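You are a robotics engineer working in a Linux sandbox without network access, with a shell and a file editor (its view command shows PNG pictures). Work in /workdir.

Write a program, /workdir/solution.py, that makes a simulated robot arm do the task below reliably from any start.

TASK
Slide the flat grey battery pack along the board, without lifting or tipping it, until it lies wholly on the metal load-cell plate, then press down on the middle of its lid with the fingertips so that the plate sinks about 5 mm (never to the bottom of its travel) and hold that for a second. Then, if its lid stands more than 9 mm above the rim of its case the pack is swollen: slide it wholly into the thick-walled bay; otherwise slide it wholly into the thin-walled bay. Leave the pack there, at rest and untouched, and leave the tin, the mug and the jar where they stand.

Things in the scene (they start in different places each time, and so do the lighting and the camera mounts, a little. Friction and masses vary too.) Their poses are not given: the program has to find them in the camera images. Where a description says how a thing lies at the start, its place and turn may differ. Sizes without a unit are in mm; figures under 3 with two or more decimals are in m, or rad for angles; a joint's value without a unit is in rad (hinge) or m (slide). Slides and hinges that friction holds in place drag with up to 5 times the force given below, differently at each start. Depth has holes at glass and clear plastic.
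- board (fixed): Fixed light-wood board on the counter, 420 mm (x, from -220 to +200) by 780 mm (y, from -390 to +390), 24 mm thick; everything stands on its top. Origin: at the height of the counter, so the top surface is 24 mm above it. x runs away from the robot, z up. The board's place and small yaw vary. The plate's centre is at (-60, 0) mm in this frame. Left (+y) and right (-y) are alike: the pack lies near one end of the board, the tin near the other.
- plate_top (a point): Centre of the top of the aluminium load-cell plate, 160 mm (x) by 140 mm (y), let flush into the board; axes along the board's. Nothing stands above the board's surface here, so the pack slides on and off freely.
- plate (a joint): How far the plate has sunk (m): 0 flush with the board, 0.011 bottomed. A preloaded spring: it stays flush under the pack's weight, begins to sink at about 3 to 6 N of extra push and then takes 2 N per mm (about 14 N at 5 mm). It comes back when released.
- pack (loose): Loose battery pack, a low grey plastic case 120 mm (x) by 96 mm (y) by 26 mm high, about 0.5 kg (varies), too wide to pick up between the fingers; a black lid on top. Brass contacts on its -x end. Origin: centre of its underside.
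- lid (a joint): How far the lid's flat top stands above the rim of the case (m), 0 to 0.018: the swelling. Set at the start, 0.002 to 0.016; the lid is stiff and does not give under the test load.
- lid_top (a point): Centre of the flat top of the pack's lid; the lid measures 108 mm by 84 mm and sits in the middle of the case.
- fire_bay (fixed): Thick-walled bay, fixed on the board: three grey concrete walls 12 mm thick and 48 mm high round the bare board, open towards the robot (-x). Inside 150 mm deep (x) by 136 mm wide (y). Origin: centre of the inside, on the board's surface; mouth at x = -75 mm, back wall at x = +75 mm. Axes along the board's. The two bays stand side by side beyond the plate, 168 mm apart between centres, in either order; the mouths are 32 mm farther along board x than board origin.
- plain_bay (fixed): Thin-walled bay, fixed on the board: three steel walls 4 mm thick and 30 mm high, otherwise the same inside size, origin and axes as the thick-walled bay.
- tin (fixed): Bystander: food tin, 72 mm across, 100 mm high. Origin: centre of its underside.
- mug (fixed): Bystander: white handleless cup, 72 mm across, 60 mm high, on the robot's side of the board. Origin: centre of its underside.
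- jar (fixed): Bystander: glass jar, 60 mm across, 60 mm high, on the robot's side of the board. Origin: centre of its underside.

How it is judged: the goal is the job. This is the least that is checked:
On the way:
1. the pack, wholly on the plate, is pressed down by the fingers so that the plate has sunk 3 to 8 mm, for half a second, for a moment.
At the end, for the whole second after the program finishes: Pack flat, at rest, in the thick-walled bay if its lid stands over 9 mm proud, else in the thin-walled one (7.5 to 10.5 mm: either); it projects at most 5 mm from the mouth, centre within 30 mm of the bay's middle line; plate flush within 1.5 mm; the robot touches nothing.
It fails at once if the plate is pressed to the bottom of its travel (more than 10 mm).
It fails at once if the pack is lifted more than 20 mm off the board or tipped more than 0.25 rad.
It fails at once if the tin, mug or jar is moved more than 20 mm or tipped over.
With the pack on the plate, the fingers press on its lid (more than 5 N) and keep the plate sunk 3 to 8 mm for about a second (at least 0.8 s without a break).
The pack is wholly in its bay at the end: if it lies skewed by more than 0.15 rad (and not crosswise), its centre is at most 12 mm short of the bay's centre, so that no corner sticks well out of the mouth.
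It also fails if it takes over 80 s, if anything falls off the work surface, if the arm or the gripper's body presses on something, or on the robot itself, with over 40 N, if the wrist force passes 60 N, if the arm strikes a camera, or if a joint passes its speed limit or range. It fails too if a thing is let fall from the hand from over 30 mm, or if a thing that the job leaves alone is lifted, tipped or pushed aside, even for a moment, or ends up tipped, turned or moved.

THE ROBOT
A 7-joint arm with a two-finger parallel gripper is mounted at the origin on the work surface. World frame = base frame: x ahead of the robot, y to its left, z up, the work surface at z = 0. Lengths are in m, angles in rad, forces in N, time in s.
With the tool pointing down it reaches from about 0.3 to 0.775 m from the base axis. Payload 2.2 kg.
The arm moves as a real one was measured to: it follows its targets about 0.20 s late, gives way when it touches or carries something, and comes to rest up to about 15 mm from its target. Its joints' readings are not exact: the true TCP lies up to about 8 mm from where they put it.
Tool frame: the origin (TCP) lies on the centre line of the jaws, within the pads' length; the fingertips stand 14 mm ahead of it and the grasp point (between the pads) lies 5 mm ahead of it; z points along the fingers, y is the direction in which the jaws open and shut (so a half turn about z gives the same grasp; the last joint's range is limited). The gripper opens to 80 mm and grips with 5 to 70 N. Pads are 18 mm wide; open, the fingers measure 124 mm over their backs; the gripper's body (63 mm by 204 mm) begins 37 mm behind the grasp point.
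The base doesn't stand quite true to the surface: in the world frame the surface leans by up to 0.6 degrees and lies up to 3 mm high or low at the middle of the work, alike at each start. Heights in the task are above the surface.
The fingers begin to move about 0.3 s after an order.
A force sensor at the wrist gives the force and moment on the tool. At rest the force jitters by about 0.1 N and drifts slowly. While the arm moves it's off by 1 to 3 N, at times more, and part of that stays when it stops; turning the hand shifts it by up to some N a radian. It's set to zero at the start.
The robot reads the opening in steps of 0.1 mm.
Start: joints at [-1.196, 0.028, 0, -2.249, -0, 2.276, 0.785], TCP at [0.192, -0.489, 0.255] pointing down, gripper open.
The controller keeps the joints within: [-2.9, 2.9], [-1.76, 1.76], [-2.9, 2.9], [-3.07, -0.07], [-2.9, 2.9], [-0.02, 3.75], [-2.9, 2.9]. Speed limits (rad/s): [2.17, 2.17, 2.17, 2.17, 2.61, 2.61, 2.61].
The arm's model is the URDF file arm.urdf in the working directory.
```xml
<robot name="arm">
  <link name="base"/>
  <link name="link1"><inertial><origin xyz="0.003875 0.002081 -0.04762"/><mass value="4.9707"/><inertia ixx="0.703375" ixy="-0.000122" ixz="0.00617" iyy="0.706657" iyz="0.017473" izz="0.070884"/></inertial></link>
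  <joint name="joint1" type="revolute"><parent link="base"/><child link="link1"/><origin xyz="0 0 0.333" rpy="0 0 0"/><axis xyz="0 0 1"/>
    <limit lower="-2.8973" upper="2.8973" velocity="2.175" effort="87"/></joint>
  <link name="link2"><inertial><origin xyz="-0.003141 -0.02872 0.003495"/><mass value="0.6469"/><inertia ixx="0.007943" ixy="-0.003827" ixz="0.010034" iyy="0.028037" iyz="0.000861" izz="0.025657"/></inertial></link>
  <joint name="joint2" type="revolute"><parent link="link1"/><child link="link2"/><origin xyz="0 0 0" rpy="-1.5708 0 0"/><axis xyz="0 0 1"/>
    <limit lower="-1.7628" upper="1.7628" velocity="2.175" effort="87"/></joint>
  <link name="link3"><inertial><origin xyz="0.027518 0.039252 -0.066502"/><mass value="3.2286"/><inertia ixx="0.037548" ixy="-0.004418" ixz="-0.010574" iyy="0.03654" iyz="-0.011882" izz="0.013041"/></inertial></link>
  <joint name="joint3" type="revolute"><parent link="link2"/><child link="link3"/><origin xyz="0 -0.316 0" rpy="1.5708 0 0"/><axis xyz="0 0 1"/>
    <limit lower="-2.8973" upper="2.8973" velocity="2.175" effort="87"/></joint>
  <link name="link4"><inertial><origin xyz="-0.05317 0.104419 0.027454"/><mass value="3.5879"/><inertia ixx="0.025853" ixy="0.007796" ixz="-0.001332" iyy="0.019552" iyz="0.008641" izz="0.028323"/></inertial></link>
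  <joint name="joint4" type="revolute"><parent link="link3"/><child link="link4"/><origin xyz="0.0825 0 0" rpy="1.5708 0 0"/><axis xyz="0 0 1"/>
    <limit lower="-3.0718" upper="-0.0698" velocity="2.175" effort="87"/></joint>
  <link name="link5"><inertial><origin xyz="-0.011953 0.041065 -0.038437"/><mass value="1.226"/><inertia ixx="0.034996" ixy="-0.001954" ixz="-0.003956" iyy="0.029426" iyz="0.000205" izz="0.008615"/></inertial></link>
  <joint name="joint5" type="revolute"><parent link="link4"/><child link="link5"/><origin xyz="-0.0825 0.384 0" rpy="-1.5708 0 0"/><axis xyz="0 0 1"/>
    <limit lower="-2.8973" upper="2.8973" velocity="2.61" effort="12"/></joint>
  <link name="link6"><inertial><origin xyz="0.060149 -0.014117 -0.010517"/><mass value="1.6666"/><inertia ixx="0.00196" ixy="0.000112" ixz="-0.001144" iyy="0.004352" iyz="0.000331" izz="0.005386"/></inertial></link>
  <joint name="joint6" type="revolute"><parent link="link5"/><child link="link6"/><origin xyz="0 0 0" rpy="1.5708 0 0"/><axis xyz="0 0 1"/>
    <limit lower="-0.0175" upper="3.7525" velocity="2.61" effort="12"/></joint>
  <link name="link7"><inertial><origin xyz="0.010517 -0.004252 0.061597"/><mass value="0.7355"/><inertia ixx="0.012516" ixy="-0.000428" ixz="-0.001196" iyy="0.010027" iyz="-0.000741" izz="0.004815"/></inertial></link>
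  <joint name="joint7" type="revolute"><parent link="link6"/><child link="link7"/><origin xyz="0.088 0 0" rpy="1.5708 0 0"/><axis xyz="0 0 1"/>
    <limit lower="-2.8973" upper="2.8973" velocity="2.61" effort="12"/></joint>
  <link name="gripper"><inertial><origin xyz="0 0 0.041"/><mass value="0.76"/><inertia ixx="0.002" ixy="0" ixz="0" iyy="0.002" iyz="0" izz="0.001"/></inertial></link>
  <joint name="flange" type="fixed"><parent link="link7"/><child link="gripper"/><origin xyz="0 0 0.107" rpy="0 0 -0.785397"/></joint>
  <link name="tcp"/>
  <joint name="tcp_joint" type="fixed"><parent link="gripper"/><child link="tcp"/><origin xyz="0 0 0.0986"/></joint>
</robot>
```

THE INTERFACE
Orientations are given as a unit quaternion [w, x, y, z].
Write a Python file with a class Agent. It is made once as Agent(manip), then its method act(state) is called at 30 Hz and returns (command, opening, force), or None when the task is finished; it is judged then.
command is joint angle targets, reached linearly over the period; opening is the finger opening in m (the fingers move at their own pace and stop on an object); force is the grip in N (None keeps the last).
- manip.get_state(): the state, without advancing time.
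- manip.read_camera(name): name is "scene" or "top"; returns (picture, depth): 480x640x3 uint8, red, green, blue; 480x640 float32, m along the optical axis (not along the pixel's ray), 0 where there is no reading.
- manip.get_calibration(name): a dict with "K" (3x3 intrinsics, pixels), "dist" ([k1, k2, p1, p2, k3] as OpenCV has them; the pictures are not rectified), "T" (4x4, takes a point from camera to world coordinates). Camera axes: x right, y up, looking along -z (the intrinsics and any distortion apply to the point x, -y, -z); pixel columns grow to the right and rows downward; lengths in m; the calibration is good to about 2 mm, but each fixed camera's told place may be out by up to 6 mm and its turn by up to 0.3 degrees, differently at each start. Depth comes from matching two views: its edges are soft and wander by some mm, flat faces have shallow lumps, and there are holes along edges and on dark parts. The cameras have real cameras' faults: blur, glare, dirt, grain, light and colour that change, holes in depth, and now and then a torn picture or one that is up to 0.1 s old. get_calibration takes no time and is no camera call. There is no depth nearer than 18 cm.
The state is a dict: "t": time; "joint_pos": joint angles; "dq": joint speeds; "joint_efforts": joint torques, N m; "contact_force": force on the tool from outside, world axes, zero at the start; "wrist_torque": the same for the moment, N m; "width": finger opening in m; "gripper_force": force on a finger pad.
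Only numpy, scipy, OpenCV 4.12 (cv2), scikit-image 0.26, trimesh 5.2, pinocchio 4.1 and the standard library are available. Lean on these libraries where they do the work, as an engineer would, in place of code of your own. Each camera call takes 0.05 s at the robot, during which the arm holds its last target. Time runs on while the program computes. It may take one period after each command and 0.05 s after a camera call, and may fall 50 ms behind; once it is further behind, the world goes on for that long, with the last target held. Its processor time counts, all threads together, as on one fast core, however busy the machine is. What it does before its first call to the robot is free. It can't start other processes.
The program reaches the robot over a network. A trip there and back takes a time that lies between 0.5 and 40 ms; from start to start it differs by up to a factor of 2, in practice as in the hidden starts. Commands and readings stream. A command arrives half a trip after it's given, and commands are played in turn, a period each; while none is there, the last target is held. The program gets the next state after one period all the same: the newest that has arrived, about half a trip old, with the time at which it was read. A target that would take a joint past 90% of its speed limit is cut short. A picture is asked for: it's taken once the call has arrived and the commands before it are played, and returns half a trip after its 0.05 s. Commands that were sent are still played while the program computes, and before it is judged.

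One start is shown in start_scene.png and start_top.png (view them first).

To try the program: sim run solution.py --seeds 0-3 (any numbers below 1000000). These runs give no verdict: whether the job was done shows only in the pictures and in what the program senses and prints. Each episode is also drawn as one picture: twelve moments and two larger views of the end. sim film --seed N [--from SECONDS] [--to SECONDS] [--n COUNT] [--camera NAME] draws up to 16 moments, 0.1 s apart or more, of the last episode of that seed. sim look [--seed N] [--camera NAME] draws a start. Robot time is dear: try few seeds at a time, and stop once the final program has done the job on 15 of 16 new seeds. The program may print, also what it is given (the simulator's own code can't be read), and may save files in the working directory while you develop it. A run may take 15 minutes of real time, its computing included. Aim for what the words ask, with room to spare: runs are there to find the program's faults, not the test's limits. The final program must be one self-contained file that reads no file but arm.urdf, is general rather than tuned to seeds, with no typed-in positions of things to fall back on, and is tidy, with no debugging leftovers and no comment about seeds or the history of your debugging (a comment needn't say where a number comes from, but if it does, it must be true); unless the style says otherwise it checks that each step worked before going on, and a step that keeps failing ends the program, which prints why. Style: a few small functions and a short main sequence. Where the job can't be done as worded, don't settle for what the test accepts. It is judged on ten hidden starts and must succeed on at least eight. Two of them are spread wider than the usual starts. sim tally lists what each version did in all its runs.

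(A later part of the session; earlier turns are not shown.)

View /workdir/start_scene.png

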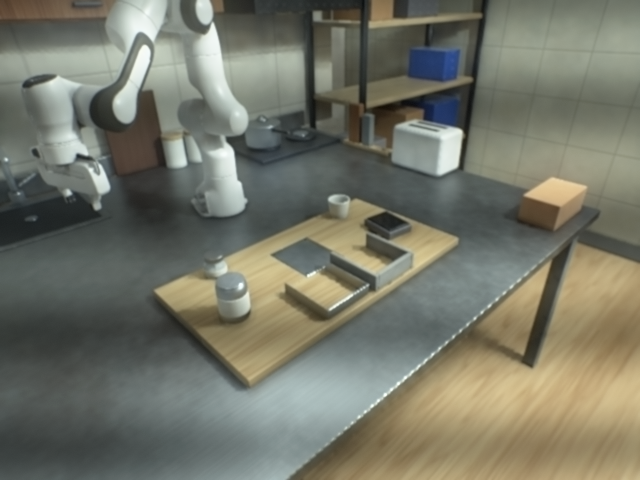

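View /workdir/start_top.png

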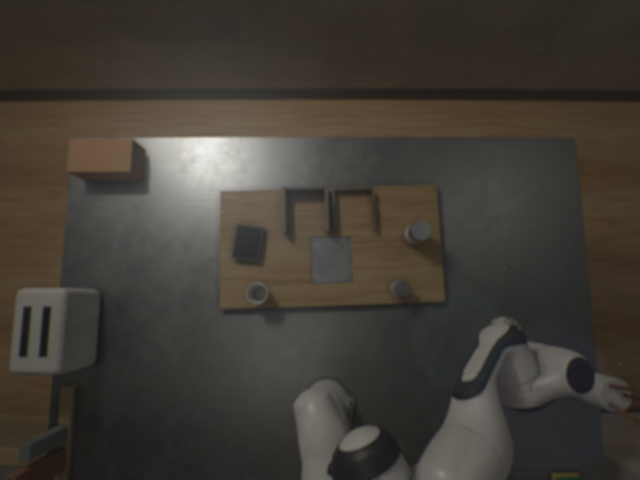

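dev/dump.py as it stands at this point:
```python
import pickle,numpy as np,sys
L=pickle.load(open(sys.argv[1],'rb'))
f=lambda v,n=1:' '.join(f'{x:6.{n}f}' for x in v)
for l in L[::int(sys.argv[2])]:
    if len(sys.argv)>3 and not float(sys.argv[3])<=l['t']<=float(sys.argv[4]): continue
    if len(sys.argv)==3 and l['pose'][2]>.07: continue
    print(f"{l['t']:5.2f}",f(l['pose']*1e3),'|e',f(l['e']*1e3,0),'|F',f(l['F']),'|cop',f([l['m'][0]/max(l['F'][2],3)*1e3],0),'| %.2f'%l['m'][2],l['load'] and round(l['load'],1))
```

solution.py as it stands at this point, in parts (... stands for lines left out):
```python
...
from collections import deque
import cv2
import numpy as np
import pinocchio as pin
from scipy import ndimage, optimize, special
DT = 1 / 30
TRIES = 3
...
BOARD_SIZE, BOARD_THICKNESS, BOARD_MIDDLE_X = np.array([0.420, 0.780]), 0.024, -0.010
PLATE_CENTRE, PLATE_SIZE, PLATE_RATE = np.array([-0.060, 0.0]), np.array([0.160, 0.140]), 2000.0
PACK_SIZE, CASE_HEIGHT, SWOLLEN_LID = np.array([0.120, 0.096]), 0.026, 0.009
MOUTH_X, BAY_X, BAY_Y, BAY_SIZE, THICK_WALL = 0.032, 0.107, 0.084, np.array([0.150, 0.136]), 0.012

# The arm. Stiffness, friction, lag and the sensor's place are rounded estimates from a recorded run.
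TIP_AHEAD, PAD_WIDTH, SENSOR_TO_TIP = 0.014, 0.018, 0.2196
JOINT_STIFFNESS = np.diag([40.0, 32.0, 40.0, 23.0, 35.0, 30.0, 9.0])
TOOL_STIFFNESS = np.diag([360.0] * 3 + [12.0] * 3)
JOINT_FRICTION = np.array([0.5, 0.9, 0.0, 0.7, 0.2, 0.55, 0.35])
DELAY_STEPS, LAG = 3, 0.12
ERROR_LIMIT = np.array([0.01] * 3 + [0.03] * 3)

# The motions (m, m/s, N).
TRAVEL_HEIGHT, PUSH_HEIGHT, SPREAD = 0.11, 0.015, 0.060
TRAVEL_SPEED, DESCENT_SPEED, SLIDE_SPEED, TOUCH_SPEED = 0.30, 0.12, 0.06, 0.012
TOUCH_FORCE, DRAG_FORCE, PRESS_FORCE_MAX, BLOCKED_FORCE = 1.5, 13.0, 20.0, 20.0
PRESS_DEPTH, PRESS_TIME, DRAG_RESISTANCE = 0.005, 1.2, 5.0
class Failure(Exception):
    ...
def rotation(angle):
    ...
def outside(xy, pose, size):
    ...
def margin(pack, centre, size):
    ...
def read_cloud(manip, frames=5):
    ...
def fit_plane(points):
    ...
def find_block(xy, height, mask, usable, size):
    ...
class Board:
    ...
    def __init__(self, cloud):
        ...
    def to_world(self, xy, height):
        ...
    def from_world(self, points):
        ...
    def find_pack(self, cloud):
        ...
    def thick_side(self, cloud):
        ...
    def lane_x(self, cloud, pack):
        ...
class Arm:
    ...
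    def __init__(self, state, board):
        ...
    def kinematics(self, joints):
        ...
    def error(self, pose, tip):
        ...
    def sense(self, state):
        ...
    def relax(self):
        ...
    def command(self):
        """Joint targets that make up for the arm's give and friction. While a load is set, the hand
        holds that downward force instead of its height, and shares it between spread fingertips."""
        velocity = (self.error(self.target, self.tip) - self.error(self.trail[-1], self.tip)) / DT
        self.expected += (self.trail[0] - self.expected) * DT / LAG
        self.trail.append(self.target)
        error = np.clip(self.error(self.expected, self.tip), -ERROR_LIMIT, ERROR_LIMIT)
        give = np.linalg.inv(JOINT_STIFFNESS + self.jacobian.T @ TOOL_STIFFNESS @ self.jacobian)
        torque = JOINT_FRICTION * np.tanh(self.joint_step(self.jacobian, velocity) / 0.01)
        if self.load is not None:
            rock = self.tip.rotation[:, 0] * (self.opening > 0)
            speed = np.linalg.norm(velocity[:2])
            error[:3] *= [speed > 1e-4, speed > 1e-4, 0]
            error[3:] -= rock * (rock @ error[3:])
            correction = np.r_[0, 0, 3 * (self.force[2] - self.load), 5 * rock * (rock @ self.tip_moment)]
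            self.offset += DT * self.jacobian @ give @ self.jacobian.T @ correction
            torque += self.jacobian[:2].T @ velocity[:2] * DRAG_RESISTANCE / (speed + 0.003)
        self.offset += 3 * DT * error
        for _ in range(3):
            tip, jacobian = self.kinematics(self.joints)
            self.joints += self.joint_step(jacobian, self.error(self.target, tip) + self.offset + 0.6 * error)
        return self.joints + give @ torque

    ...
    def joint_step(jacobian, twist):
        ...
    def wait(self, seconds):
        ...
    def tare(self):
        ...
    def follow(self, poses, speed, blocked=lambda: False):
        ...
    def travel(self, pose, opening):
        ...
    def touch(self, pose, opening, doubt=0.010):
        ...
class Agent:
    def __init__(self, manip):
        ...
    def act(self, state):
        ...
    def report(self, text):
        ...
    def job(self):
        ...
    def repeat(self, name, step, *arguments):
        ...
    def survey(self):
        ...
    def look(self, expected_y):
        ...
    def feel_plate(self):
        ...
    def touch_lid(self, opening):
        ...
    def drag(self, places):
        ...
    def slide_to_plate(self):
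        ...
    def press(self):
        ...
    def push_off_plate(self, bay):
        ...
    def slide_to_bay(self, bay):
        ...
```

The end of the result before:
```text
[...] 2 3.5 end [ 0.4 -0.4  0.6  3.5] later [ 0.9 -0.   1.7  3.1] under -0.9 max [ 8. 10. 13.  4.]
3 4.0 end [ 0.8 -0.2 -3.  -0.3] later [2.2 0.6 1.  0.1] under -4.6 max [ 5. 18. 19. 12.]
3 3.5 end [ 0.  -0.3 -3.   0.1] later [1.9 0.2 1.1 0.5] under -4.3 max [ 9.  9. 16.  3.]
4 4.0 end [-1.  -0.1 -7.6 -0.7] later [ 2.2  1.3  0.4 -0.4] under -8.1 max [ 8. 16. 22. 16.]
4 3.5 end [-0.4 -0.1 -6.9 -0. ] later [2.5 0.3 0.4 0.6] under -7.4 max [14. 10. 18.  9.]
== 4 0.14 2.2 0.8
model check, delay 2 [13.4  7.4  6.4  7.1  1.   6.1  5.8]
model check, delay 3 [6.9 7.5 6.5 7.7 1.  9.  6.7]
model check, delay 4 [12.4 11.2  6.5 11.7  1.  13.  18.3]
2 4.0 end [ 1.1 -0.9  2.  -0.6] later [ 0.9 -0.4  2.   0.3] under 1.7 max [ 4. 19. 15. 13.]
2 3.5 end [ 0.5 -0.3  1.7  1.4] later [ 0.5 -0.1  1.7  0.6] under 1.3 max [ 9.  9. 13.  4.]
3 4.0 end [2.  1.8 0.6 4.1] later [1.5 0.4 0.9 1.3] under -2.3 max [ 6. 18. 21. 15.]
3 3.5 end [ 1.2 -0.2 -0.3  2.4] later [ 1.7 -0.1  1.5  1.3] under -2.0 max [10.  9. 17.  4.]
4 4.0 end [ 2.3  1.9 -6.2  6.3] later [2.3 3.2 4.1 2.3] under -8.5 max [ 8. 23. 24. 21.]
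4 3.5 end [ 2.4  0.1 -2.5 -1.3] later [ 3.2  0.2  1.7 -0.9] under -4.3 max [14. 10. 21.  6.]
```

```bash
cd /workdir; sed -i "s/DELAY_STEPS, LAG = 3, 0.12/DELAY_STEPS, LAG = 5, 0.12/; s/self.offset += 3 \* DT/self.offset += 2.5 * DT/" solution.py; cat solution.py dev/tail.py > dev/logged.py; sim run dev/logged.py --seeds 0-1; python dev/dump.py data/log_3378784.pkl 7
```

```text
seed 0: ran (53.88 s, 0.67 s of it while the program computed)
  peaks (forces smoothed over 0.04 s; joint_speed as a share of its limit): {'wrist_N': 16.17, 'joint_speed': 0.41}
  printed:
      0.0 s: pack seen at [-0.021  0.285  0.298], its lid about 11.1 mm proud
     23.8 s: pack seen at [-0.063  0.002 -0.013]
     30.6 s: held the plate 4.6 mm down with 12.8 N
     30.6 s: lid 8.8 mm proud: thin-walled bay
     39.9 s: pack seen at [-0.06   0.083  0.006]
     52.1 s: pack seen at [ 0.108  0.086 -0.021]
     52.1 s: done
    data/log_3378784.pkl
seed 1: ran (52.84 s, 0.6 s of it while the program computed)
  peaks (forces smoothed over 0.04 s; joint_speed as a share of its limit): {'wrist_N': 16.52, 'joint_speed': 0.34}
  printed:
      0.0 s: pack seen at [ 0.003 -0.289 -0.301], its lid about 8.1 mm proud
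     23.2 s: pack seen at [-0.06  -0.003  0.025]
     29.9 s: held the plate 4.6 mm down with 13.5 N
     29.9 s: lid 9.3 mm proud: thick-walled bay
     39.0 s: pack seen at [-0.06  -0.064 -0.015]
     51.2 s: pack seen at [ 0.109 -0.082 -0.001]
     51.2 s: done
    data/log_3202505.pkl
seed 0 drawn, picture: /workdir/pics/film_12_0.png
seed 1 drawn, picture: /workdir/pics/film_12_1.png
2 run
 5.13  -62.2   -1.3   47.4   -3.7 |e      2      1      3      0     -6      4 |F   -5.4   -9.9   -1.4 |cop   -283 | -0.12 None
 5.37  -59.5   -0.8   28.3   -2.3 |e     -0      1      1      0     -3      2 |F   -4.2   -9.6   -0.3 |cop   -209 | -0.12 None
 5.60  -59.9   -0.4   23.8   -0.8 |e     -0      0     -1      0     -4      1 |F   -4.4   -9.8   -0.1 |cop   -214 | -0.11 None
 5.83  -59.9   -0.3   23.9   -0.6 |e     -0      0     -2      0     -4      1 |F   -0.0   -0.1   -0.1 |cop      1 | -0.01 None
 6.07  -58.6   -0.1   22.5   -0.5 |e     -1      0     -1      0      4      1 |F    0.0    0.3    0.3 |cop      0 | -0.01 None
 6.30  -60.0   -0.1   17.9   -0.3 |e     -0      0      1      0      0      0 |F   -0.3   -0.2   -0.2 |cop    -12 | -0.02 None
 6.53  -60.1   -0.1   16.1   -0.2 |e      0      0     -0      0      1      0 |F   -0.2   -0.1    0.2 |cop     -8 | -0.00 None
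 6.77  -60.2   -0.1   13.6   -0.2 |e      0      0     -1      0      1      0 |F   -0.1   -0.0   -0.0 |cop     -4 | -0.02 None
 7.00  -60.2   -0.1   10.1   -0.1 |e      0      0      0      0      0      0 |F   -0.2    0.3    0.1 |cop     -8 | -0.01 None
 7.23  -59.9   -0.0    7.4   -0.1 |e     -0      0     -0      0      0      0 |F   -0.0    0.4   -0.0 |cop      2 | 0.01 None
 7.47  -60.0   -0.0    4.8   -0.1 |e     -0      0     -0      0      0      0 |F   -0.1    0.0   -0.1 |cop     -7 | -0.02 None
 7.70  -59.0    0.1    4.2   -0.0 |e     -0      0      0      0      4      0 |F   -0.8    0.2    2.6 |cop    -83 | 0.01 None
 7.93  -58.9    0.1    4.2   -0.0 |e     -0      0      1      0      5     -0 |F    0.4    0.4    0.4 |cop     -0 | 0.01 None
 8.17  -58.8    0.1   15.2   -0.0 |e     -0      0      6      0     -4     -0 |F   -1.2   -0.0   -1.4 |cop    -68 | -0.01 None
11.43  -21.5  282.8   53.4  295.1 |e      1      2      4      4     -6      3 |F    1.5   -1.1   -1.5 |cop     74 | -0.00 None
11.67  -19.1  284.6   52.8  295.9 |e     -2      1     -1      2     -1      3 |F    1.3   -1.1    0.4 |cop     63 | -0.00 None
11.90  -18.9  285.7   53.4  297.3 |e     -2     -0     -2      1      0      1 |F    0.0    0.0   -0.4 |cop      9 | -0.00 None
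12.13  -19.0  285.6   51.8  297.8 |e     -2     -0     -1      1     -0      1 |F    0.0    0.1   -0.3 |cop      5 | 0.01 None
12.37  -19.2  285.5   47.7  298.2 |e     -2     -0     -0      1     -0      0 |F   -0.1    0.4   -0.3 |cop      9 | -0.00 None
12.60  -19.3  285.5   45.1  298.4 |e     -1     -0     -0      1      0      0 |F    0.2    0.4    0.1 |cop     18 | 0.01 None
12.83  -19.5  285.5   42.6  298.6 |e     -1     -0     -1      1      0     -0 |F   -0.1    0.3    0.1 |cop     -3 | 0.01 None
13.07  -19.6  285.5   40.0  298.7 |e     -1     -0     -1      0      1     -0 |F   -1.0   -0.3    2.6 |cop     -9 | 0.01 None
13.30  -19.7  285.5   39.8  298.8 |e     -1     -0     -3      0      1     -0 |F    0.1    0.0    3.9 |cop    -43 | 0.01 13.0
13.53  -19.8  285.4   39.4  298.9 |e     -1     -0     -3     -0      2     -0 |F   -1.3   -0.3   10.1 |cop    -37 | 0.00 13.0
13.77  -19.8  285.4   39.3  298.9 |e     -1     -0     -3     -1      3     -0 |F   -4.0   -1.5   14.0 |cop    -36 | 0.01 13.0
14.00  -19.3  285.7   39.2  299.0 |e     -2     -1     -3     -2      7     -1 |F   -3.8   -1.3   12.5 |cop    -36 | 0.02 13.0
14.23  -18.5  286.2   39.0  299.0 |e     -2     -1     -3     -5     13     -1 |F   -3.7   -1.4   11.6 |cop    -37 | 0.00 13.0
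14.47  -18.0  286.5   38.9  299.1 |e     -3     -1     -3     -7     17     -1 |F   -3.7   -1.7   12.4 |cop    -19 | 0.02 13.0
14.70  -18.0  286.6   38.8  299.2 |e     -3     -1     -3     -8     19     -1 |F   -2.9   -2.0   14.8 |cop      5 | 0.00 13.0
14.93  -18.4  286.7   39.1  298.7 |e     -3     -1     -3    -14     32     -5 |F    4.1   -1.2   12.7 |cop     48 | -0.06 13.0
15.17  -25.3  287.3   38.9  263.3 |e     -0     -2     -3    -12     29     -2 |F    3.4   -0.2   13.6 |cop     39 | -0.07 13.0
15.40  -34.5  287.4   38.7  207.8 |e      2     -2     -2     -9     21     -1 |F    3.3   -0.1   13.5 |cop     14 | -0.07 13.0
15.63  -41.1  286.9   38.6  149.7 |e      1     -2     -2     -7     21     -1 |F    3.4    0.3   13.3 |cop      5 | -0.08 13.0
15.87  -48.2  286.1   38.6   90.3 |e      0     -1     -2     -5     21     -0 |F    2.9    1.0   12.9 |cop     -6 | -0.06 13.0
16.10  -54.7  283.7   38.6   34.4 |e     -0      1     -2     -3     21      0 |F    1.7    3.5   12.9 |cop     -8 | -0.03 13.0
16.33  -57.0  275.6   38.6   12.8 |e     -2      2     -2     -4     22     -7 |F   -0.5    5.0   13.1 |cop     -8 | 0.03 13.0
16.57  -58.3  263.3   38.6   -1.1 |e     -1      1     -2     -2     22      2 |F   -1.0    5.2   13.1 |cop     -9 | 0.02 13.0
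16.80  -59.3  249.4   38.6   -5.7 |e     -0      1     -2      1     23      6 |F   -0.9    5.1   13.0 |cop      6 | 0.04 13.0
17.03  -59.7  235.5   38.6   -2.9 |e      0      1     -2      2     22      3 |F   -1.4    4.8   13.8 |cop     -1 | 0.03 13.0
17.27  -59.8  221.8   38.6   -2.0 |e      0      1     -2      2     22      2 |F   -1.3    4.7   13.2 |cop      0 | 0.04 13.0
17.50  -59.9  207.9   38.6   -1.3 |e      0      1     -2      2     22      1 |F   -1.4    5.0   12.9 |cop      1 | 0.05 13.0
17.73  -59.9  193.9   38.6   -0.9 |e      0      1     -2      3     22      1 |F   -1.7    5.3   13.4 |cop     -0 | 0.02 13.0
17.97  -59.9  180.0   38.6   -0.5 |e      0      0     -2      3     22      0 |F   -1.3    5.4   13.9 |cop      7 | 0.03 13.0
18.20  -60.0  165.8   38.6   -0.2 |e      0      1     -2      3     22      0 |F   -1.6    4.2   12.5 |cop      2 | 0.03 13.0
18.43  -60.0  151.9   38.6    0.3 |e      0      1     -2      4     22     -0 |F   -1.7    4.9   13.5 |cop      1 | 0.02 13.0
18.67  -60.0  137.9   38.6    0.7 |e      0      1     -2      4     21     -1 |F   -1.4    4.7   12.7 |cop      5 | 0.03 13.0
18.90  -60.0  123.8   38.6    1.0 |e      0      1     -2      5     21     -1 |F   -1.0    4.9   13.1 |cop     11 | 0.03 13.0
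19.13  -60.1  109.7   38.6    1.3 |e      0      1     -2      5     21     -1 |F   -1.6    4.3   13.3 |cop      2 | 0.03 13.0
19.37  -60.1   95.6   38.6    1.6 |e      0      1     -2      5     21     -2 |F   -1.5    4.4   12.5 |cop      5 | 0.03 13.0
19.60  -60.1   81.4   38.6    1.8 |e      0      1     -2      6     21     -2 |F   -0.9    4.8   13.0 |cop     16 | 0.03 13.0
19.83  -60.2   67.5   38.6    2.4 |e      0      1     -2      6     20     -2 |F   -1.7    4.2   12.8 |cop     -1 | 0.03 13.0
20.07  -60.2   53.5   38.6    2.9 |e      0      1     -2      7     20     -3 |F   -1.0    4.4   12.7 |cop     13 | 0.04 13.0
20.30  -60.2   39.5   38.6    2.8 |e      0      1     -2      7     19     -3 |F   -1.2    4.7   13.3 |cop      3 | 0.04 13.0
20.53  -60.2   26.4   38.5    1.9 |e      0      0     -2      5     19     -2 |F   -1.3    4.5   13.1 |cop     -1 | 0.02 13.0
20.77  -62.6   10.0   35.7    0.8 |e      3      2      1      5     16     -1 |F   -2.1    3.6   10.1 |cop    -48 | 0.01 13.0
21.00  -62.3    2.2   35.4    0.8 |e      2      0      1      4     15     -1 |F   -1.3    3.1   10.9 |cop    -38 | 0.03 13.0
21.23  -62.2    2.3   34.8    0.9 |e      2     -2      1      4     16     -1 |F   -2.0    0.9   12.2 |cop    -24 | 0.04 13.0
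21.47  -62.2    2.3   34.5    0.5 |e     -0     -0      0      4     16      0 |F   -3.4    0.7   12.6 |cop    -26 | -0.01 None
21.70  -63.4    2.2   40.0    0.4 |e      1      0     -4      4      2      0 |F   -1.7    0.8    0.2 |cop    -99 | 0.01 None
21.93  -64.6    2.0   48.0    1.7 |e      2      0      8      4     -9     -1 |F   -1.6    1.1   -0.5 |cop    -85 | -0.01 None
26.58  -64.9    2.9   59.0  -15.3 |e      2     -1      3      0     -6      3 |F   -1.7    0.7   -0.5 |cop    -99 | -0.01 None
26.82  -62.0    3.0   51.2  -14.9 |e     -1     -1      2      0     -5      2 |F   -2.0    0.8   -0.1 |cop   -126 | 0.01 None
27.05  -61.0    2.5   51.9  -14.1 |e     -2     -1     -0      0     -3      1 |F   -1.7    0.9   -0.1 |cop   -112 | 0.02 None
27.28  -60.1    2.2   52.2  -13.5 |e     -3     -0     -1      0      1      1 |F    0.3    0.1   -0.2 |cop     17 | -0.01 None
27.52  -60.3    2.2   49.9  -13.2 |e     -3     -0     -1      0      1      0 |F    0.4    0.5    0.3 |cop     25 | 0.01 None
27.75  -61.3    1.9   45.5  -13.0 |e     -2     -0      0      0     -0      0 |F   -0.0    0.0    0.1 |cop      1 | -0.01 None
27.98  -61.7    1.8   43.1  -12.8 |e     -1     -0     -0      0      0      0 |F   -0.1    0.0    0.1 |cop     -3 | -0.01 None
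28.22  -62.2    1.7   40.6  -12.8 |e     -1     -0     -0      0      0      0 |F   -0.2    0.4    0.0 |cop    -13 | -0.00 None
28.45  -62.2    1.7   39.0  -12.7 |e     -1     -0     -2      0      1     -0 |F   -1.8    0.1    4.7 |cop     -7 | -0.00 11.6
28.68  -62.4    1.7   39.0  -12.7 |e     -1     -0     -3      0      1     -0 |F    0.5    0.2    4.6 |cop     -7 | 0.02 11.4
28.92  -62.5    1.7   37.9  -12.7 |e     -0     -0     -2      0      1     -0 |F    2.4    0.3    6.8 |cop     -5 | -0.01 12.1
29.15  -62.6    1.7   36.1  -12.7 |e     -0     -0     -1      0      2     -0 |F    2.7    0.6    9.9 |cop     -2 | 0.00 12.7
29.38  -62.6    1.7   35.4  -12.7 |e     -0     -0      0      0      2     -0 |F    3.0    0.7   11.2 |cop     -5 | 0.01 12.9
29.62  -62.7    1.7   34.9  -12.7 |e     -0     -0      1      0      2     -0 |F    3.0    1.1   12.0 |cop     -8 | -0.01 13.0
29.85  -62.7    1.7   34.6  -12.6 |e     -0     -0      1      0      2     -0 |F    3.7    1.2   12.4 |cop     -3 | -0.01 13.1
30.08  -62.7    1.7   34.4  -12.5 |e     -0     -0      1      0      2     -0 |F    3.6    1.0   12.9 |cop     -5 | -0.01 13.3
30.32  -62.7    1.7   34.3  -12.5 |e     -0     -0      1      0      1     -0 |F    3.4    1.1   13.2 |cop     -6 | -0.01 13.4
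30.55  -62.7    1.7   34.2  -12.5 |e     -0     -0      1      0      1     -0 |F    3.4    0.9   13.3 |cop     -6 | -0.02 13.4
30.78  -62.0    1.7   35.2  -12.5 |e     -1     -0     -1      0      4     -0 |F   -3.6    0.9    9.4 |cop    -14 | -0.03 None
31.02  -61.9    1.8   39.2  -12.5 |e     -1     -0     -2      0      4      0 |F    0.9    0.1    0.3 |cop     22 | 0.01 None
31.25  -62.6    1.7   58.0  -12.5 |e     -0     -0     10      0     -7      0 |F    0.6    0.6   -2.4 |cop     43 | -0.00 None
33.58  -64.2  -76.0   55.2   -0.8 |e      1     -2      4     -2     -7      1 |F    0.2   -0.1   -0.7 |cop     22 | -0.00 None
33.82  -61.2  -76.5   53.9   -1.4 |e     -2     -1      0     -1     -3      1 |F    0.8   -0.0    0.4 |cop     53 | -0.01 None
34.05  -60.8  -76.9   54.2   -2.2 |e     -2     -0     -1     -1     -2      2 |F   -0.2    0.1   -0.1 |cop    -18 | -0.01 None
34.28  -60.3  -77.0   54.3   -2.3 |e     -3     -0     -1     -1     -0      2 |F   -0.3    0.2   -0.0 |cop    -18 | 0.00 None
34.52  -60.3  -77.1   50.6   -2.5 |e     -3     -0     -2     -1      1      3 |F    0.2    0.5    0.4 |cop     17 | 0.00 None
34.75  -62.0  -77.1   37.2   -2.7 |e     -1     -0      0     -1     -0      3 |F    0.1    0.2    0.3 |cop     10 | -0.01 None
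34.98  -63.9  -76.9   23.7   -2.4 |e      1      1      2     -1     -1      2 |F   -0.4   -0.4   -1.1 |cop    -19 | -0.01 None
35.22  -63.8  -68.6   20.6    0.0 |e      1      2     -0     -1      1     -0 |F   -0.3   -0.3    0.1 |cop    -18 | -0.02 None
35.45  -63.3  -52.4   20.4    0.9 |e      0     -1     -1     -0      1     -1 |F   -0.5   -1.1    0.1 |cop    -29 | -0.00 None
35.68  -63.2  -41.0   20.4   -0.8 |e      0      1     -1     -0      1      1 |F   -0.1   -1.4    0.6 |cop      7 | 0.02 None
35.92  -63.5  -26.5   20.3   -0.5 |e      1      1     -1      0      1      0 |F   -0.4   -1.1    1.0 |cop    -22 | 0.01 None
36.15  -63.9  -10.9   20.3    0.5 |e      1     -1     -1      0      1     -1 |F   -0.7   -0.7   -0.4 |cop    -41 | 0.00 None
36.38  -63.1    1.9   20.2    0.1 |e      0      0     -1      0      3     -0 |F   -0.8   -1.2   -0.1 |cop    -29 | -0.02 None
36.62  -62.0   15.1   20.1   -0.1 |e     -1      1     -1     -0      5      0 |F   -0.2   -0.4    0.6 |cop    -17 | 0.01 None
36.85  -62.5   19.7   20.1    3.8 |e     -0      1     -1     -0      5     -4 |F   -0.2    0.0   -0.2 |cop    -11 | 0.00 None
37.08  -62.5   18.6   19.8    1.7 |e     -1     -1     -1     -0      5     -2 |F   -0.2   -0.1   -0.4 |cop    -12 | 0.01 None
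37.32  -62.9   18.5   19.1    1.6 |e      0      0      0     -0      3      0 |F    0.0   -0.1   -0.0 |cop      2 | -0.01 None
37.55  -63.4   18.4   20.1    1.7 |e      1      0      3     -0      0      0 |F   -0.2   -0.4   -1.5 |cop     -4 | 0.01 None
37.78  -60.7   18.7   49.0    1.7 |e     -2     -0      6     -0     -3     -0 |F   -0.1    0.1   -1.2 |cop     -6 | -0.01 None
42.65  -61.2   83.6   59.9    4.7 |e      1     -1      2      2     -5      1 |F    0.3   -0.6   -0.6 |cop     26 | 0.00 None
42.88  -59.1   83.8   50.7    5.0 |e     -1     -1      2      2     -6      1 |F   -0.4    0.3   -0.2 |cop    -21 | -0.01 None
43.12  -57.7   83.5   51.6    5.5 |e     -2     -1      0      2     -3      0 |F   -0.3    0.1   -0.1 |cop    -18 | 0.01 None
43.35  -56.7   83.6   51.9    6.0 |e     -3     -1     -1      1      1     -0 |F   -0.0    0.1    0.0 |cop     -1 | 0.00 None
43.58  -57.0   83.4   50.2    6.3 |e     -3     -1     -2      1      1     -1 |F    0.0   -0.1   -0.2 |cop      3 | -0.01 None
43.82  -58.4   82.9   45.5    6.4 |e     -1     -0      0      1      0     -1 |F    0.1    0.1   -0.1 |cop      8 | 0.01 None
44.05  -58.6   82.8   43.1    6.5 |e     -1     -0     -0      1      0     -1 |F    0.0   -0.5   -0.1 |cop      2 | -0.01 None
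44.28  -59.1   82.7   40.6    6.6 |e     -1     -0     -1      1      1     -1 |F    0.3    0.1   -0.4 |cop     20 | 0.01 None
44.52  -59.0   82.7   39.6    6.6 |e     -1      0     -2      1      2     -1 |F   -1.2   -0.2    3.3 |cop    -38 | 0.01 13.0
44.75  -59.2   82.6   39.3    6.7 |e     -1      0     -3      1      2     -1 |F   -0.4    0.0    6.5 |cop    -50 | -0.02 13.0
44.98  -59.2   82.6   39.0    6.7 |e     -1      0     -3      1      5     -1 |F   -2.3   -0.0   12.1 |cop    -37 | 0.02 13.0
45.22  -59.1   82.7   38.8    6.7 |e     -1      0     -3      0      8     -1 |F   -4.3   -0.4   13.9 |cop    -39 | -0.01 13.0
45.45  -58.5   82.8   38.7    6.7 |e     -1     -0     -3     -0     14     -1 |F   -4.0   -0.8   11.8 |cop    -36 | 0.00 13.0
45.68  -58.2   82.9   38.7    6.7 |e     -2     -0     -3     -1     17     -1 |F   -4.3   -0.8   12.6 |cop    -15 | -0.00 13.0
45.92  -58.0   82.9   38.7    6.7 |e     -2     -0     -3     -1     18     -1 |F   -3.7   -0.6   11.1 |cop     -6 | 0.01 13.0
46.15  -55.7   83.0   38.8    6.0 |e     -2      0     -3     -1     21     -3 |F   -3.9    0.3   11.8 |cop     18 | 0.00 13.0
46.38  -46.6   82.5   38.9    2.6 |e     -1      1     -3     -2     27     -2 |F   -4.3    0.6   13.0 |cop     42 | 0.01 13.0
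46.62  -34.9   82.6   38.8   -0.2 |e      1      1     -3     -1     21      0 |F   -3.8   -0.5   13.0 |cop     25 | 0.01 13.0
46.85  -20.0   83.1   38.8   -0.5 |e      0      1     -3     -1     19      1 |F   -3.8    0.2   12.9 |cop      6 | 0.02 13.0
47.08   -5.9   83.5   38.9   -0.8 |e      0      0     -3     -1     19      1 |F   -4.6   -0.2   13.7 |cop    -10 | 0.01 13.0
47.32    7.9   83.8   38.9   -0.9 |e      0      0     -3     -0     19      1 |F   -3.5    0.0   12.8 |cop      7 | 0.01 13.0
47.55   21.8   84.0   39.0   -0.8 |e      0      0     -3     -0     18      1 |F   -3.8    0.1   12.2 |cop     -5 | 0.01 13.0
47.78   35.9   84.0   39.0   -0.7 |e      0     -0     -3      0     19      1 |F   -3.8    0.2   12.7 |cop     -1 | 0.00 13.0
48.02   49.8   84.1   39.1   -0.6 |e      0     -0     -3      0     18      1 |F   -4.1    0.6   13.5 |cop     -7 | 0.02 13.0
48.25   63.8   84.1   39.1   -0.4 |e      0     -0     -3      0     18      0 |F   -4.1   -0.4   12.6 |cop    -10 | 0.02 13.0
48.48   77.8   84.1   39.2   -0.4 |e      0     -0     -3      1     18      0 |F   -3.9    0.2   13.1 |cop     -5 | 0.03 13.0
48.72   91.8   84.2   39.2   -0.3 |e      0     -0     -3      1     19      0 |F   -3.9   -0.7   12.7 |cop     -0 | 0.02 13.0
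48.95  103.9   84.5   39.2   -1.9 |e      0     -0     -3      1     19      2 |F   -3.7   -0.4   13.7 |cop      4 | 0.01 13.0
49.18  107.5   85.0   39.2   -2.1 |e      1     -1     -3      1     19      2 |F   -4.3   -0.5   14.3 |cop     -9 | 0.01 13.0
49.42  107.5   85.0   39.2   -2.1 |e      0      0      0      1     19      0 |F   -4.2   -0.6   14.5 |cop     -5 | 0.02 None
49.65  105.3   84.5   40.4   -2.2 |e      2      0     -1      2      2      0 |F    0.3    0.3    0.7 |cop    -23 | -0.01 None
49.88  105.3   84.5   45.9   -2.3 |e      2      0      5      3     -5      0 |F   -0.2   -0.1   -1.4 |cop     -2 | -0.01 None
```

View /workdir/pics/film_12_0.png

```bash
cd /workdir; python dev/dump.py data/log_3378784.pkl 1 7.3 7.9;echo; python dev/dump.py data/log_3378784.pkl 1 28.1 28.7; echo;python dev/dump.py data/log_3202505.pkl 1 6.7 7.5;echo; python dev/dump.py data/log_3202505.pkl 1 27.4 28.1; echo; python dev/dump.py data/log_3202505.pkl 7 32 37
```

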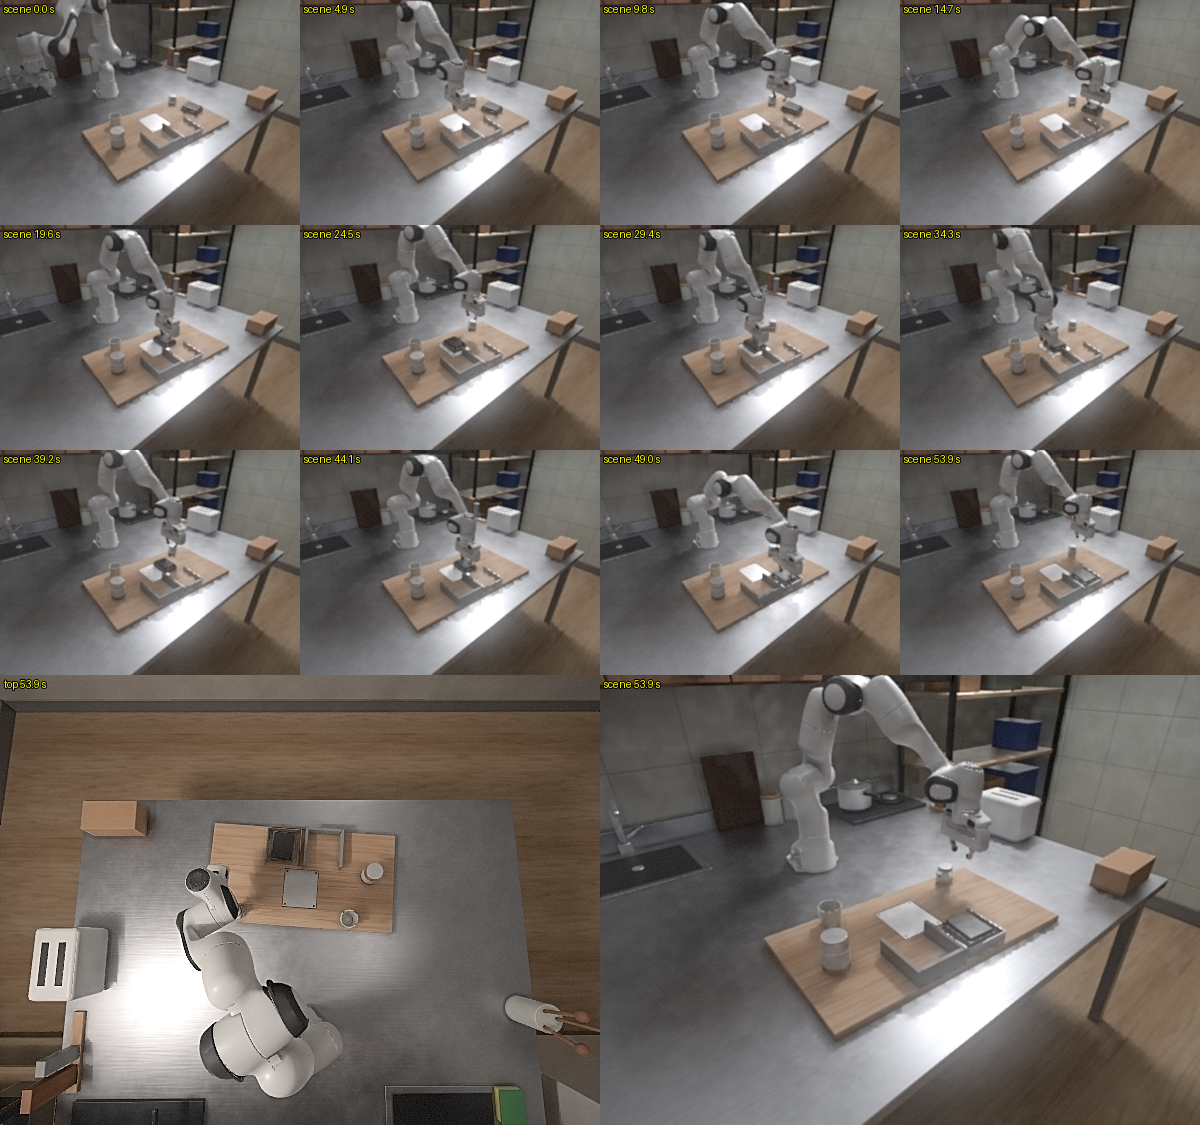

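```text
 7.30  -59.9   -0.0    6.7   -0.1 |e     -0      0     -0      0      0      0 |F   -0.0    0.1   -0.1 |cop      3 | -0.01 None
 7.33  -59.9   -0.0    6.4   -0.1 |e     -0      0     -0      0      0      0 |F    0.0   -0.0   -0.1 |cop      8 | -0.00 None
 7.37  -59.9   -0.0    6.0   -0.1 |e     -0      0     -0      0      0      0 |F   -0.0    0.1   -0.0 |cop      8 | -0.01 None
 7.40  -59.9   -0.0    5.6   -0.1 |e     -0      0     -0      0      0      0 |F   -0.1    0.1    0.3 |cop      2 | 0.00 None
 7.43  -59.9   -0.0    5.2   -0.1 |e     -0      0     -0      0      0      0 |F   -0.1    0.2    0.0 |cop      1 | -0.01 None
 7.47  -60.0   -0.0    4.8   -0.1 |e     -0      0     -0      0      0      0 |F   -0.1    0.0   -0.1 |cop     -7 | -0.02 None
 7.50  -59.8   -0.0    4.5   -0.1 |e     -0      0     -0      0      1      0 |F   -0.5   -0.0    1.6 |cop    -53 | -0.00 None
 7.53  -59.6    0.0    4.4   -0.1 |e     -0      0     -1      0      2      0 |F   -0.5    0.2    1.5 |cop    -44 | 0.01 None
 7.57  -59.4    0.0    4.4   -0.1 |e     -1      0     -1      0      2      0 |F   -0.4    0.1    1.4 |cop    -42 | -0.00 None
 7.60  -59.3    0.1    4.3   -0.0 |e     -1      0     -1      0      3      0 |F   -0.5    0.1    1.5 |cop    -43 | -0.01 None
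 7.63  -59.2    0.1    4.3   -0.1 |e     -1      0     -2      0      3      0 |F   -0.6    0.1    1.9 |cop    -62 | 0.01 None
 7.67  -59.1    0.1    4.2   -0.0 |e      0      0      0      0      4      0 |F   -0.7    0.2    2.1 |cop    -76 | 0.00 None
 7.70  -59.0    0.1    4.2   -0.0 |e     -0      0      0      0      4      0 |F   -0.8    0.2    2.6 |cop    -83 | 0.01 None
 7.73  -59.0    0.1    4.1   -0.0 |e     -0     -0      0      0      5     -0 |F   -0.9    0.3    3.1 |cop    -87 | -0.00 None
 7.77  -58.9    0.1    4.1   -0.0 |e     -0     -0      0      0      5     -0 |F   -0.4    0.2    2.7 |cop    -84 | -0.00 None
 7.80  -58.9    0.1    4.1   -0.0 |e     -0     -0      0      0      5     -0 |F    0.2    0.3    1.7 |cop    -32 | 0.00 None
 7.83  -58.9    0.1    4.1   -0.0 |e     -0     -0      0      0      5     -0 |F    0.1    0.1    1.5 |cop    -41 | 0.01 None
 7.87  -58.9    0.1    4.2   -0.0 |e     -0     -0      0      0      5     -0 |F    0.3    0.1    1.0 |cop    -15 | -0.01 None
 7.90  -58.9    0.1    4.2   -0.0 |e     -0     -0      0      0      5     -0 |F    0.4    0.3    0.7 |cop    -17 | -0.00 None

28.12  -62.0    1.8   41.8  -12.8 |e     -1     -0     -1      0      0      0 |F   -0.1    0.2    0.2 |cop     -2 | 0.00 None
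28.15  -62.0    1.8   41.4  -12.8 |e     -1     -0     -1      0      0      0 |F    0.3    0.2   -0.3 |cop     27 | -0.00 None
28.18  -62.1    1.7   41.0  -12.8 |e     -1     -0     -1      0      0      0 |F   -0.0    0.1   -0.1 |cop      1 | 0.01 None
28.22  -62.2    1.7   40.6  -12.8 |e     -1     -0     -0      0      0      0 |F   -0.2    0.4    0.0 |cop    -13 | -0.00 None
28.25  -62.3    1.7   40.1  -12.7 |e     -1     -0     -0      0      0     -0 |F   -0.1   -0.0   -0.2 |cop     -3 | -0.00 None
28.28  -62.4    1.7   39.6  -12.7 |e     -1     -0     -0      0      0     -0 |F   -0.2    0.2    0.1 |cop    -12 | 0.00 None
28.32  -62.4    1.7   39.1  -12.7 |e     -1     -0     -0      0      0     -0 |F   -0.8    0.4    3.1 |cop    -28 | 0.01 None
28.35  -62.4    1.7   39.0  -12.7 |e     -1     -0     -1      0      0     -0 |F   -1.7    0.1    4.1 |cop     -8 | 0.00 None
28.38  -62.4    1.7   39.0  -12.7 |e     -1     -0     -1      0      1     -0 |F   -1.4    0.1    5.0 |cop      5 | -0.01 11.8
28.42  -62.3    1.7   39.0  -12.7 |e     -1     -0     -1      0      1     -0 |F   -1.9    0.2    4.6 |cop    -12 | -0.00 11.5
28.45  -62.2    1.7   39.0  -12.7 |e     -1     -0     -2      0      1     -0 |F   -1.8    0.1    4.7 |cop     -7 | -0.00 11.6
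28.48  -62.2    1.7   39.1  -12.7 |e     -1     -0     -2      0      1     -0 |F   -1.5    0.1    4.5 |cop      1 | 0.01 11.4
28.52  -62.2    1.7   39.1  -12.7 |e     -1     -0     -3      0      1     -0 |F   -1.6    0.0    4.7 |cop     -5 | -0.01 11.6
28.55  -62.3    1.7   39.0  -12.7 |e     -1     -0     -3      0      1     -0 |F   -0.9    0.2    4.4 |cop      3 | 0.01 11.3
28.58  -62.3    1.7   39.0  -12.7 |e     -1     -0     -3      0      1     -0 |F   -0.6    0.2    4.5 |cop      5 | 0.00 11.4
28.62  -62.3    1.7   39.0  -12.7 |e     -1     -0     -3      0      1     -0 |F   -0.2    0.2    4.6 |cop     -1 | 0.00 11.4
28.65  -62.3    1.7   39.0  -12.7 |e     -1     -0     -3      0      1     -0 |F    0.3    0.0    4.6 |cop      8 | 0.00 11.4
28.68  -62.4    1.7   39.0  -12.7 |e     -1     -0     -3      0      1     -0 |F    0.5    0.2    4.6 |cop     -7 | 0.02 11.4

 6.71  -59.8   -0.1   13.9    0.1 |e     -0      0     -0      0      1     -0 |F   -0.3   -0.3    0.4 |cop    -28 | 0.01 None
 6.74  -59.9   -0.1   13.5    0.1 |e     -0      0     -0      0      1     -0 |F    0.0   -0.2    0.3 |cop      8 | 0.01 None
 6.78  -59.9   -0.1   13.0    0.1 |e     -0      0     -0      0      1     -0 |F   -0.1    0.1   -0.1 |cop     -9 | -0.01 None
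 6.81  -60.0   -0.1   12.5    0.1 |e     -0      0     -0      0      0     -0 |F    0.1    0.2   -0.3 |cop      3 | -0.01 None
 6.84  -60.0   -0.1   12.0    0.1 |e     -0      0     -0      0      0     -0 |F   -0.0    0.2   -0.4 |cop     -2 | 0.02 None
 6.88  -60.0   -0.1   11.6    0.1 |e      0      0     -0      0      0     -0 |F    0.3    0.1    0.0 |cop     22 | -0.00 None
 6.91  -60.1   -0.1   11.1    0.1 |e      0      0     -0      0      0     -0 |F   -0.1    0.0   -0.1 |cop     -8 | 0.01 None
 6.94  -60.1   -0.1   10.6    0.1 |e      0      0      0      0      0     -0 |F    0.1    0.3    0.0 |cop     12 | -0.00 None
 6.97  -60.1   -0.1   10.2    0.1 |e      0      0      0      0      0     -0 |F   -0.1    0.2    0.1 |cop     -1 | -0.00 None
 7.01  -60.0   -0.1    9.8    0.1 |e      0      0      0      0      0     -0 |F    0.1   -0.1   -0.0 |cop      7 | 0.01 None
 7.04  -60.0   -0.1    9.4    0.1 |e      0      0      0      0      0     -0 |F    0.3    0.1   -0.1 |cop     22 | -0.01 None
 7.08  -60.0   -0.1    9.0    0.1 |e     -0      0      0      0      0     -0 |F    0.2    0.0    0.3 |cop     18 | 0.01 None
 7.11  -60.0   -0.1    8.6    0.1 |e     -0      0      0      0      0     -0 |F    0.1    0.3    0.2 |cop     12 | 0.00 None
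 7.14  -59.9   -0.1    8.2    0.1 |e     -0      0      0      0      0     -0 |F    0.1    0.1    0.1 |cop     16 | -0.01 None
 7.17  -59.9   -0.1    7.9    0.1 |e     -0      0     -0      0      0     -0 |F   -0.1    0.1   -0.1 |cop     -6 | 0.01 None
 7.21  -59.9   -0.1    7.5    0.1 |e     -0      0     -0      0      0     -0 |F   -0.1   -0.2   -0.1 |cop     -9 | 0.00 None
 7.24  -59.9   -0.1    7.1    0.1 |e     -0      0     -0      0      0     -0 |F    0.0   -0.2   -0.2 |cop      6 | 0.01 None
 7.28  -59.9   -0.1    6.7    0.1 |e     -0      0     -0      0      0     -0 |F    0.1   -0.4   -0.1 |cop     10 | -0.01 None
 7.31  -59.9   -0.1    6.4    0.1 |e     -0      0     -0      0      0     -0 |F   -0.1   -0.2    0.2 |cop    -10 | -0.01 None
 7.34  -59.9   -0.1    6.0    0.1 |e     -0      0     -0      0      0     -0 |F   -0.2   -0.0    0.1 |cop    -10 | -0.00 None
 7.38  -59.9   -0.1    5.6    0.1 |e     -0      0     -0      0      0     -0 |F   -0.2   -0.1    0.1 |cop    -15 | 0.01 None
 7.41  -59.8   -0.1    5.4    0.1 |e     -0      0     -0      0      0     -0 |F   -4.6   -0.1    8.2 |cop    -17 | -0.02 None
 7.44  -59.8   -0.1    5.4    0.2 |e     -0      0     -1      0      0     -0 |F   -3.7   -0.1    7.0 |cop    -19 | -0.01 None
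 7.47  -59.8   -0.1    5.4    0.2 |e      0      0      0      0      0     -0 |F   -3.6   -0.0    6.2 |cop     -8 | -0.01 None

27.40  -58.6   -2.7   41.5   23.7 |e     -1      0      0     -1      0      1 |F    0.1    0.2    0.1 |cop      7 | 0.01 None
27.43  -58.6   -2.7   41.2   23.7 |e     -1     -0      0     -1      0      1 |F   -0.1    0.1    0.0 |cop     -4 | -0.02 None
27.47  -58.6   -2.7   40.9   23.7 |e     -1     -0      0     -1      0      1 |F   -0.2   -0.0   -0.0 |cop     -7 | 0.01 None
27.50  -58.6   -2.7   40.7   23.6 |e     -1     -0     -0     -1      0      1 |F   -1.6   -0.0    4.2 |cop    -16 | -0.01 None
27.53  -58.6   -2.7   40.7   23.6 |e     -1     -0     -1     -1      1      1 |F   -1.9    0.2    3.7 |cop     -9 | -0.00 None
27.57  -58.6   -2.7   40.7   23.6 |e     -1     -0     -1     -1      1      1 |F   -2.1    0.0    3.8 |cop    -15 | -0.01 10.8
27.60  -58.6   -2.7   40.6   23.6 |e     -1     -0     -1     -1      1      1 |F   -1.8    0.0    4.2 |cop     -4 | -0.03 11.2
27.63  -58.6   -2.7   40.6   23.6 |e     -1     -0     -2     -1      1      1 |F   -1.9    0.1    4.5 |cop     -5 | -0.01 11.4
27.67  -58.7   -2.7   40.6   23.6 |e     -1     -0     -2     -1      1      1 |F   -1.7   -0.0    4.9 |cop    -16 | -0.00 11.8
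27.70  -58.7   -2.7   40.6   23.6 |e     -1     -0     -3     -1      1      1 |F   -1.6   -0.1    4.7 |cop     -9 | -0.00 11.6
27.73  -58.7   -2.7   40.6   23.6 |e     -1     -0     -3     -1      1      1 |F   -1.4   -0.1    4.9 |cop    -14 | -0.01 11.8
27.77  -58.7   -2.7   40.6   23.6 |e     -1     -0     -3     -1      1      1 |F   -1.2    0.0    5.2 |cop    -18 | -0.01 12.1
27.80  -58.7   -2.7   40.6   23.6 |e     -1     -0     -3     -1      1      1 |F   -0.8   -0.0    5.1 |cop     -9 | 0.00 11.9
27.83  -58.8   -2.7   40.6   23.6 |e     -1     -0     -3     -1      1      1 |F   -0.4   -0.0    5.3 |cop     -4 | -0.01 12.1
27.87  -58.8   -2.7   40.5   23.6 |e     -1     -0     -3     -1      1      1 |F   -0.2   -0.0    5.2 |cop    -14 | 0.00 12.0
27.90  -58.8   -2.7   40.5   23.6 |e     -1     -0     -3     -1      0      1 |F    0.2   -0.2    5.2 |cop    -11 | -0.01 12.0
27.93  -58.8   -2.7   40.5   23.6 |e     -1     -0     -3     -1      0      1 |F    0.6   -0.1    5.3 |cop     -6 | 0.00 12.1
27.97  -58.8   -2.6   40.5   23.5 |e     -1     -0     -3     -1      0      1 |F    0.8   -0.1    5.3 |cop    -12 | -0.01 12.1
28.00  -58.9   -2.6   40.4   23.5 |e     -1     -0     -3     -1      0      1 |F    1.4   -0.3    5.6 |cop     -9 | 0.00 12.3
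28.03  -58.9   -2.6   40.3   23.5 |e     -1     -0     -3     -1      0      1 |F    1.7   -0.1    5.9 |cop     -3 | 0.02 12.4
28.07  -58.9   -2.6   40.1   23.4 |e     -1     -0     -3     -1      0      1 |F    1.9   -0.3    6.3 |cop     -3 | 0.01 12.6
28.10  -58.9   -2.6   39.9   23.4 |e     -1     -0     -3     -1      0      1 |F    2.1   -0.1    6.9 |cop     -0 | 0.02 12.8

32.20  -58.9   71.7  107.6   -3.6 |e     -1      5      1      1      2      4 |F    0.2   -0.2    0.3 |cop     10 | 0.02 None
32.43  -63.2   74.3   98.3    1.9 |e      3      2     -3      2     -4     -2 |F   -0.4    0.7    0.3 |cop    -16 | -0.01 None
32.67  -64.0   74.7   71.1    2.7 |e      4      2     -0      2     -3     -3 |F    0.0   -0.1   -0.2 |cop      2 | -0.00 None
32.90  -62.6   74.8   51.2    2.8 |e      3      2      4      2     -7     -3 |F    0.3    0.3   -0.3 |cop     15 | 0.00 None
33.13  -58.7   75.4   52.2    3.6 |e     -1      1     -0      1     -1     -4 |F    0.1   -0.2    0.2 |cop      3 | 0.01 None
33.37  -58.6   75.9   52.3    3.4 |e     -1      0     -1      1     -1     -3 |F   -0.1    0.0   -0.2 |cop     -2 | 0.02 None
33.60  -58.4   76.0   52.0    2.7 |e     -1      0     -1      0     -0     -3 |F   -0.2    0.0   -0.0 |cop     -2 | 0.01 None
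33.83  -59.0   76.2   45.5    2.1 |e     -1      0     -1     -0      1     -2 |F    0.5    0.0    0.1 |cop     45 | -0.01 None
34.07  -61.2   76.1   31.3    1.4 |e      1      0      1     -0     -1     -1 |F    0.3   -0.5   -0.3 |cop     28 | 0.03 None
34.30  -62.3   74.0   21.5   -2.1 |e      3     -3      1     -1     -1      2 |F   -0.3    0.3   -0.4 |cop     -6 | 0.02 None
34.53  -61.2   59.5   21.8   -3.7 |e      1     -0     -1     -1      1      4 |F    0.5    0.5    0.0 |cop     46 | -0.01 None
34.77  -59.7   44.1   22.8   -3.1 |e     -0      1     -2     -1      4      3 |F   -0.1   -0.7   -0.1 |cop     -5 | -0.00 None
35.00  -58.1   34.4   22.4    0.6 |e     -1     -3     -2     -1      5     -1 |F   -0.1    1.1    1.5 |cop     11 | 0.00 None
35.23  -58.1   18.8   21.3   -0.7 |e     -2     -1     -1     -1      5      1 |F   -0.8    1.3    1.3 |cop    -51 | 0.00 None
35.47  -58.8    2.8   20.3   -1.6 |e     -1      1      0     -1      1      2 |F    0.1    1.5    1.6 |cop     18 | 0.01 None
35.70  -58.9   -9.0   20.3   -0.2 |e     -1     -1      0     -1      0      0 |F    0.3    1.1    1.7 |cop     27 | -0.01 None
35.93  -59.9  -19.4   20.4   -5.2 |e      0     -1      0     -0      1      5 |F    0.2    0.3    0.3 |cop     15 | 0.01 None
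36.17  -59.9  -19.2   20.4   -4.7 |e      0      1      0     -0      1      5 |F    0.0    0.2   -0.2 |cop      5 | 0.01 None
36.40  -59.8  -18.7   20.4   -3.7 |e     -0     -0      0     -0      1     -0 |F    0.1    0.0    0.1 |cop      6 | 0.01 None
36.63  -59.8  -18.6   20.4   -3.6 |e     -0     -0      1     -0      1     -0 |F   -0.1    0.3   -0.1 |cop     -3 | 0.00 None
36.87  -58.6  -18.8   31.0   -3.6 |e     -1      0      6     -1     -2     -0 |F   -0.0    0.0   -1.8 |cop     10 | 0.01 None
```

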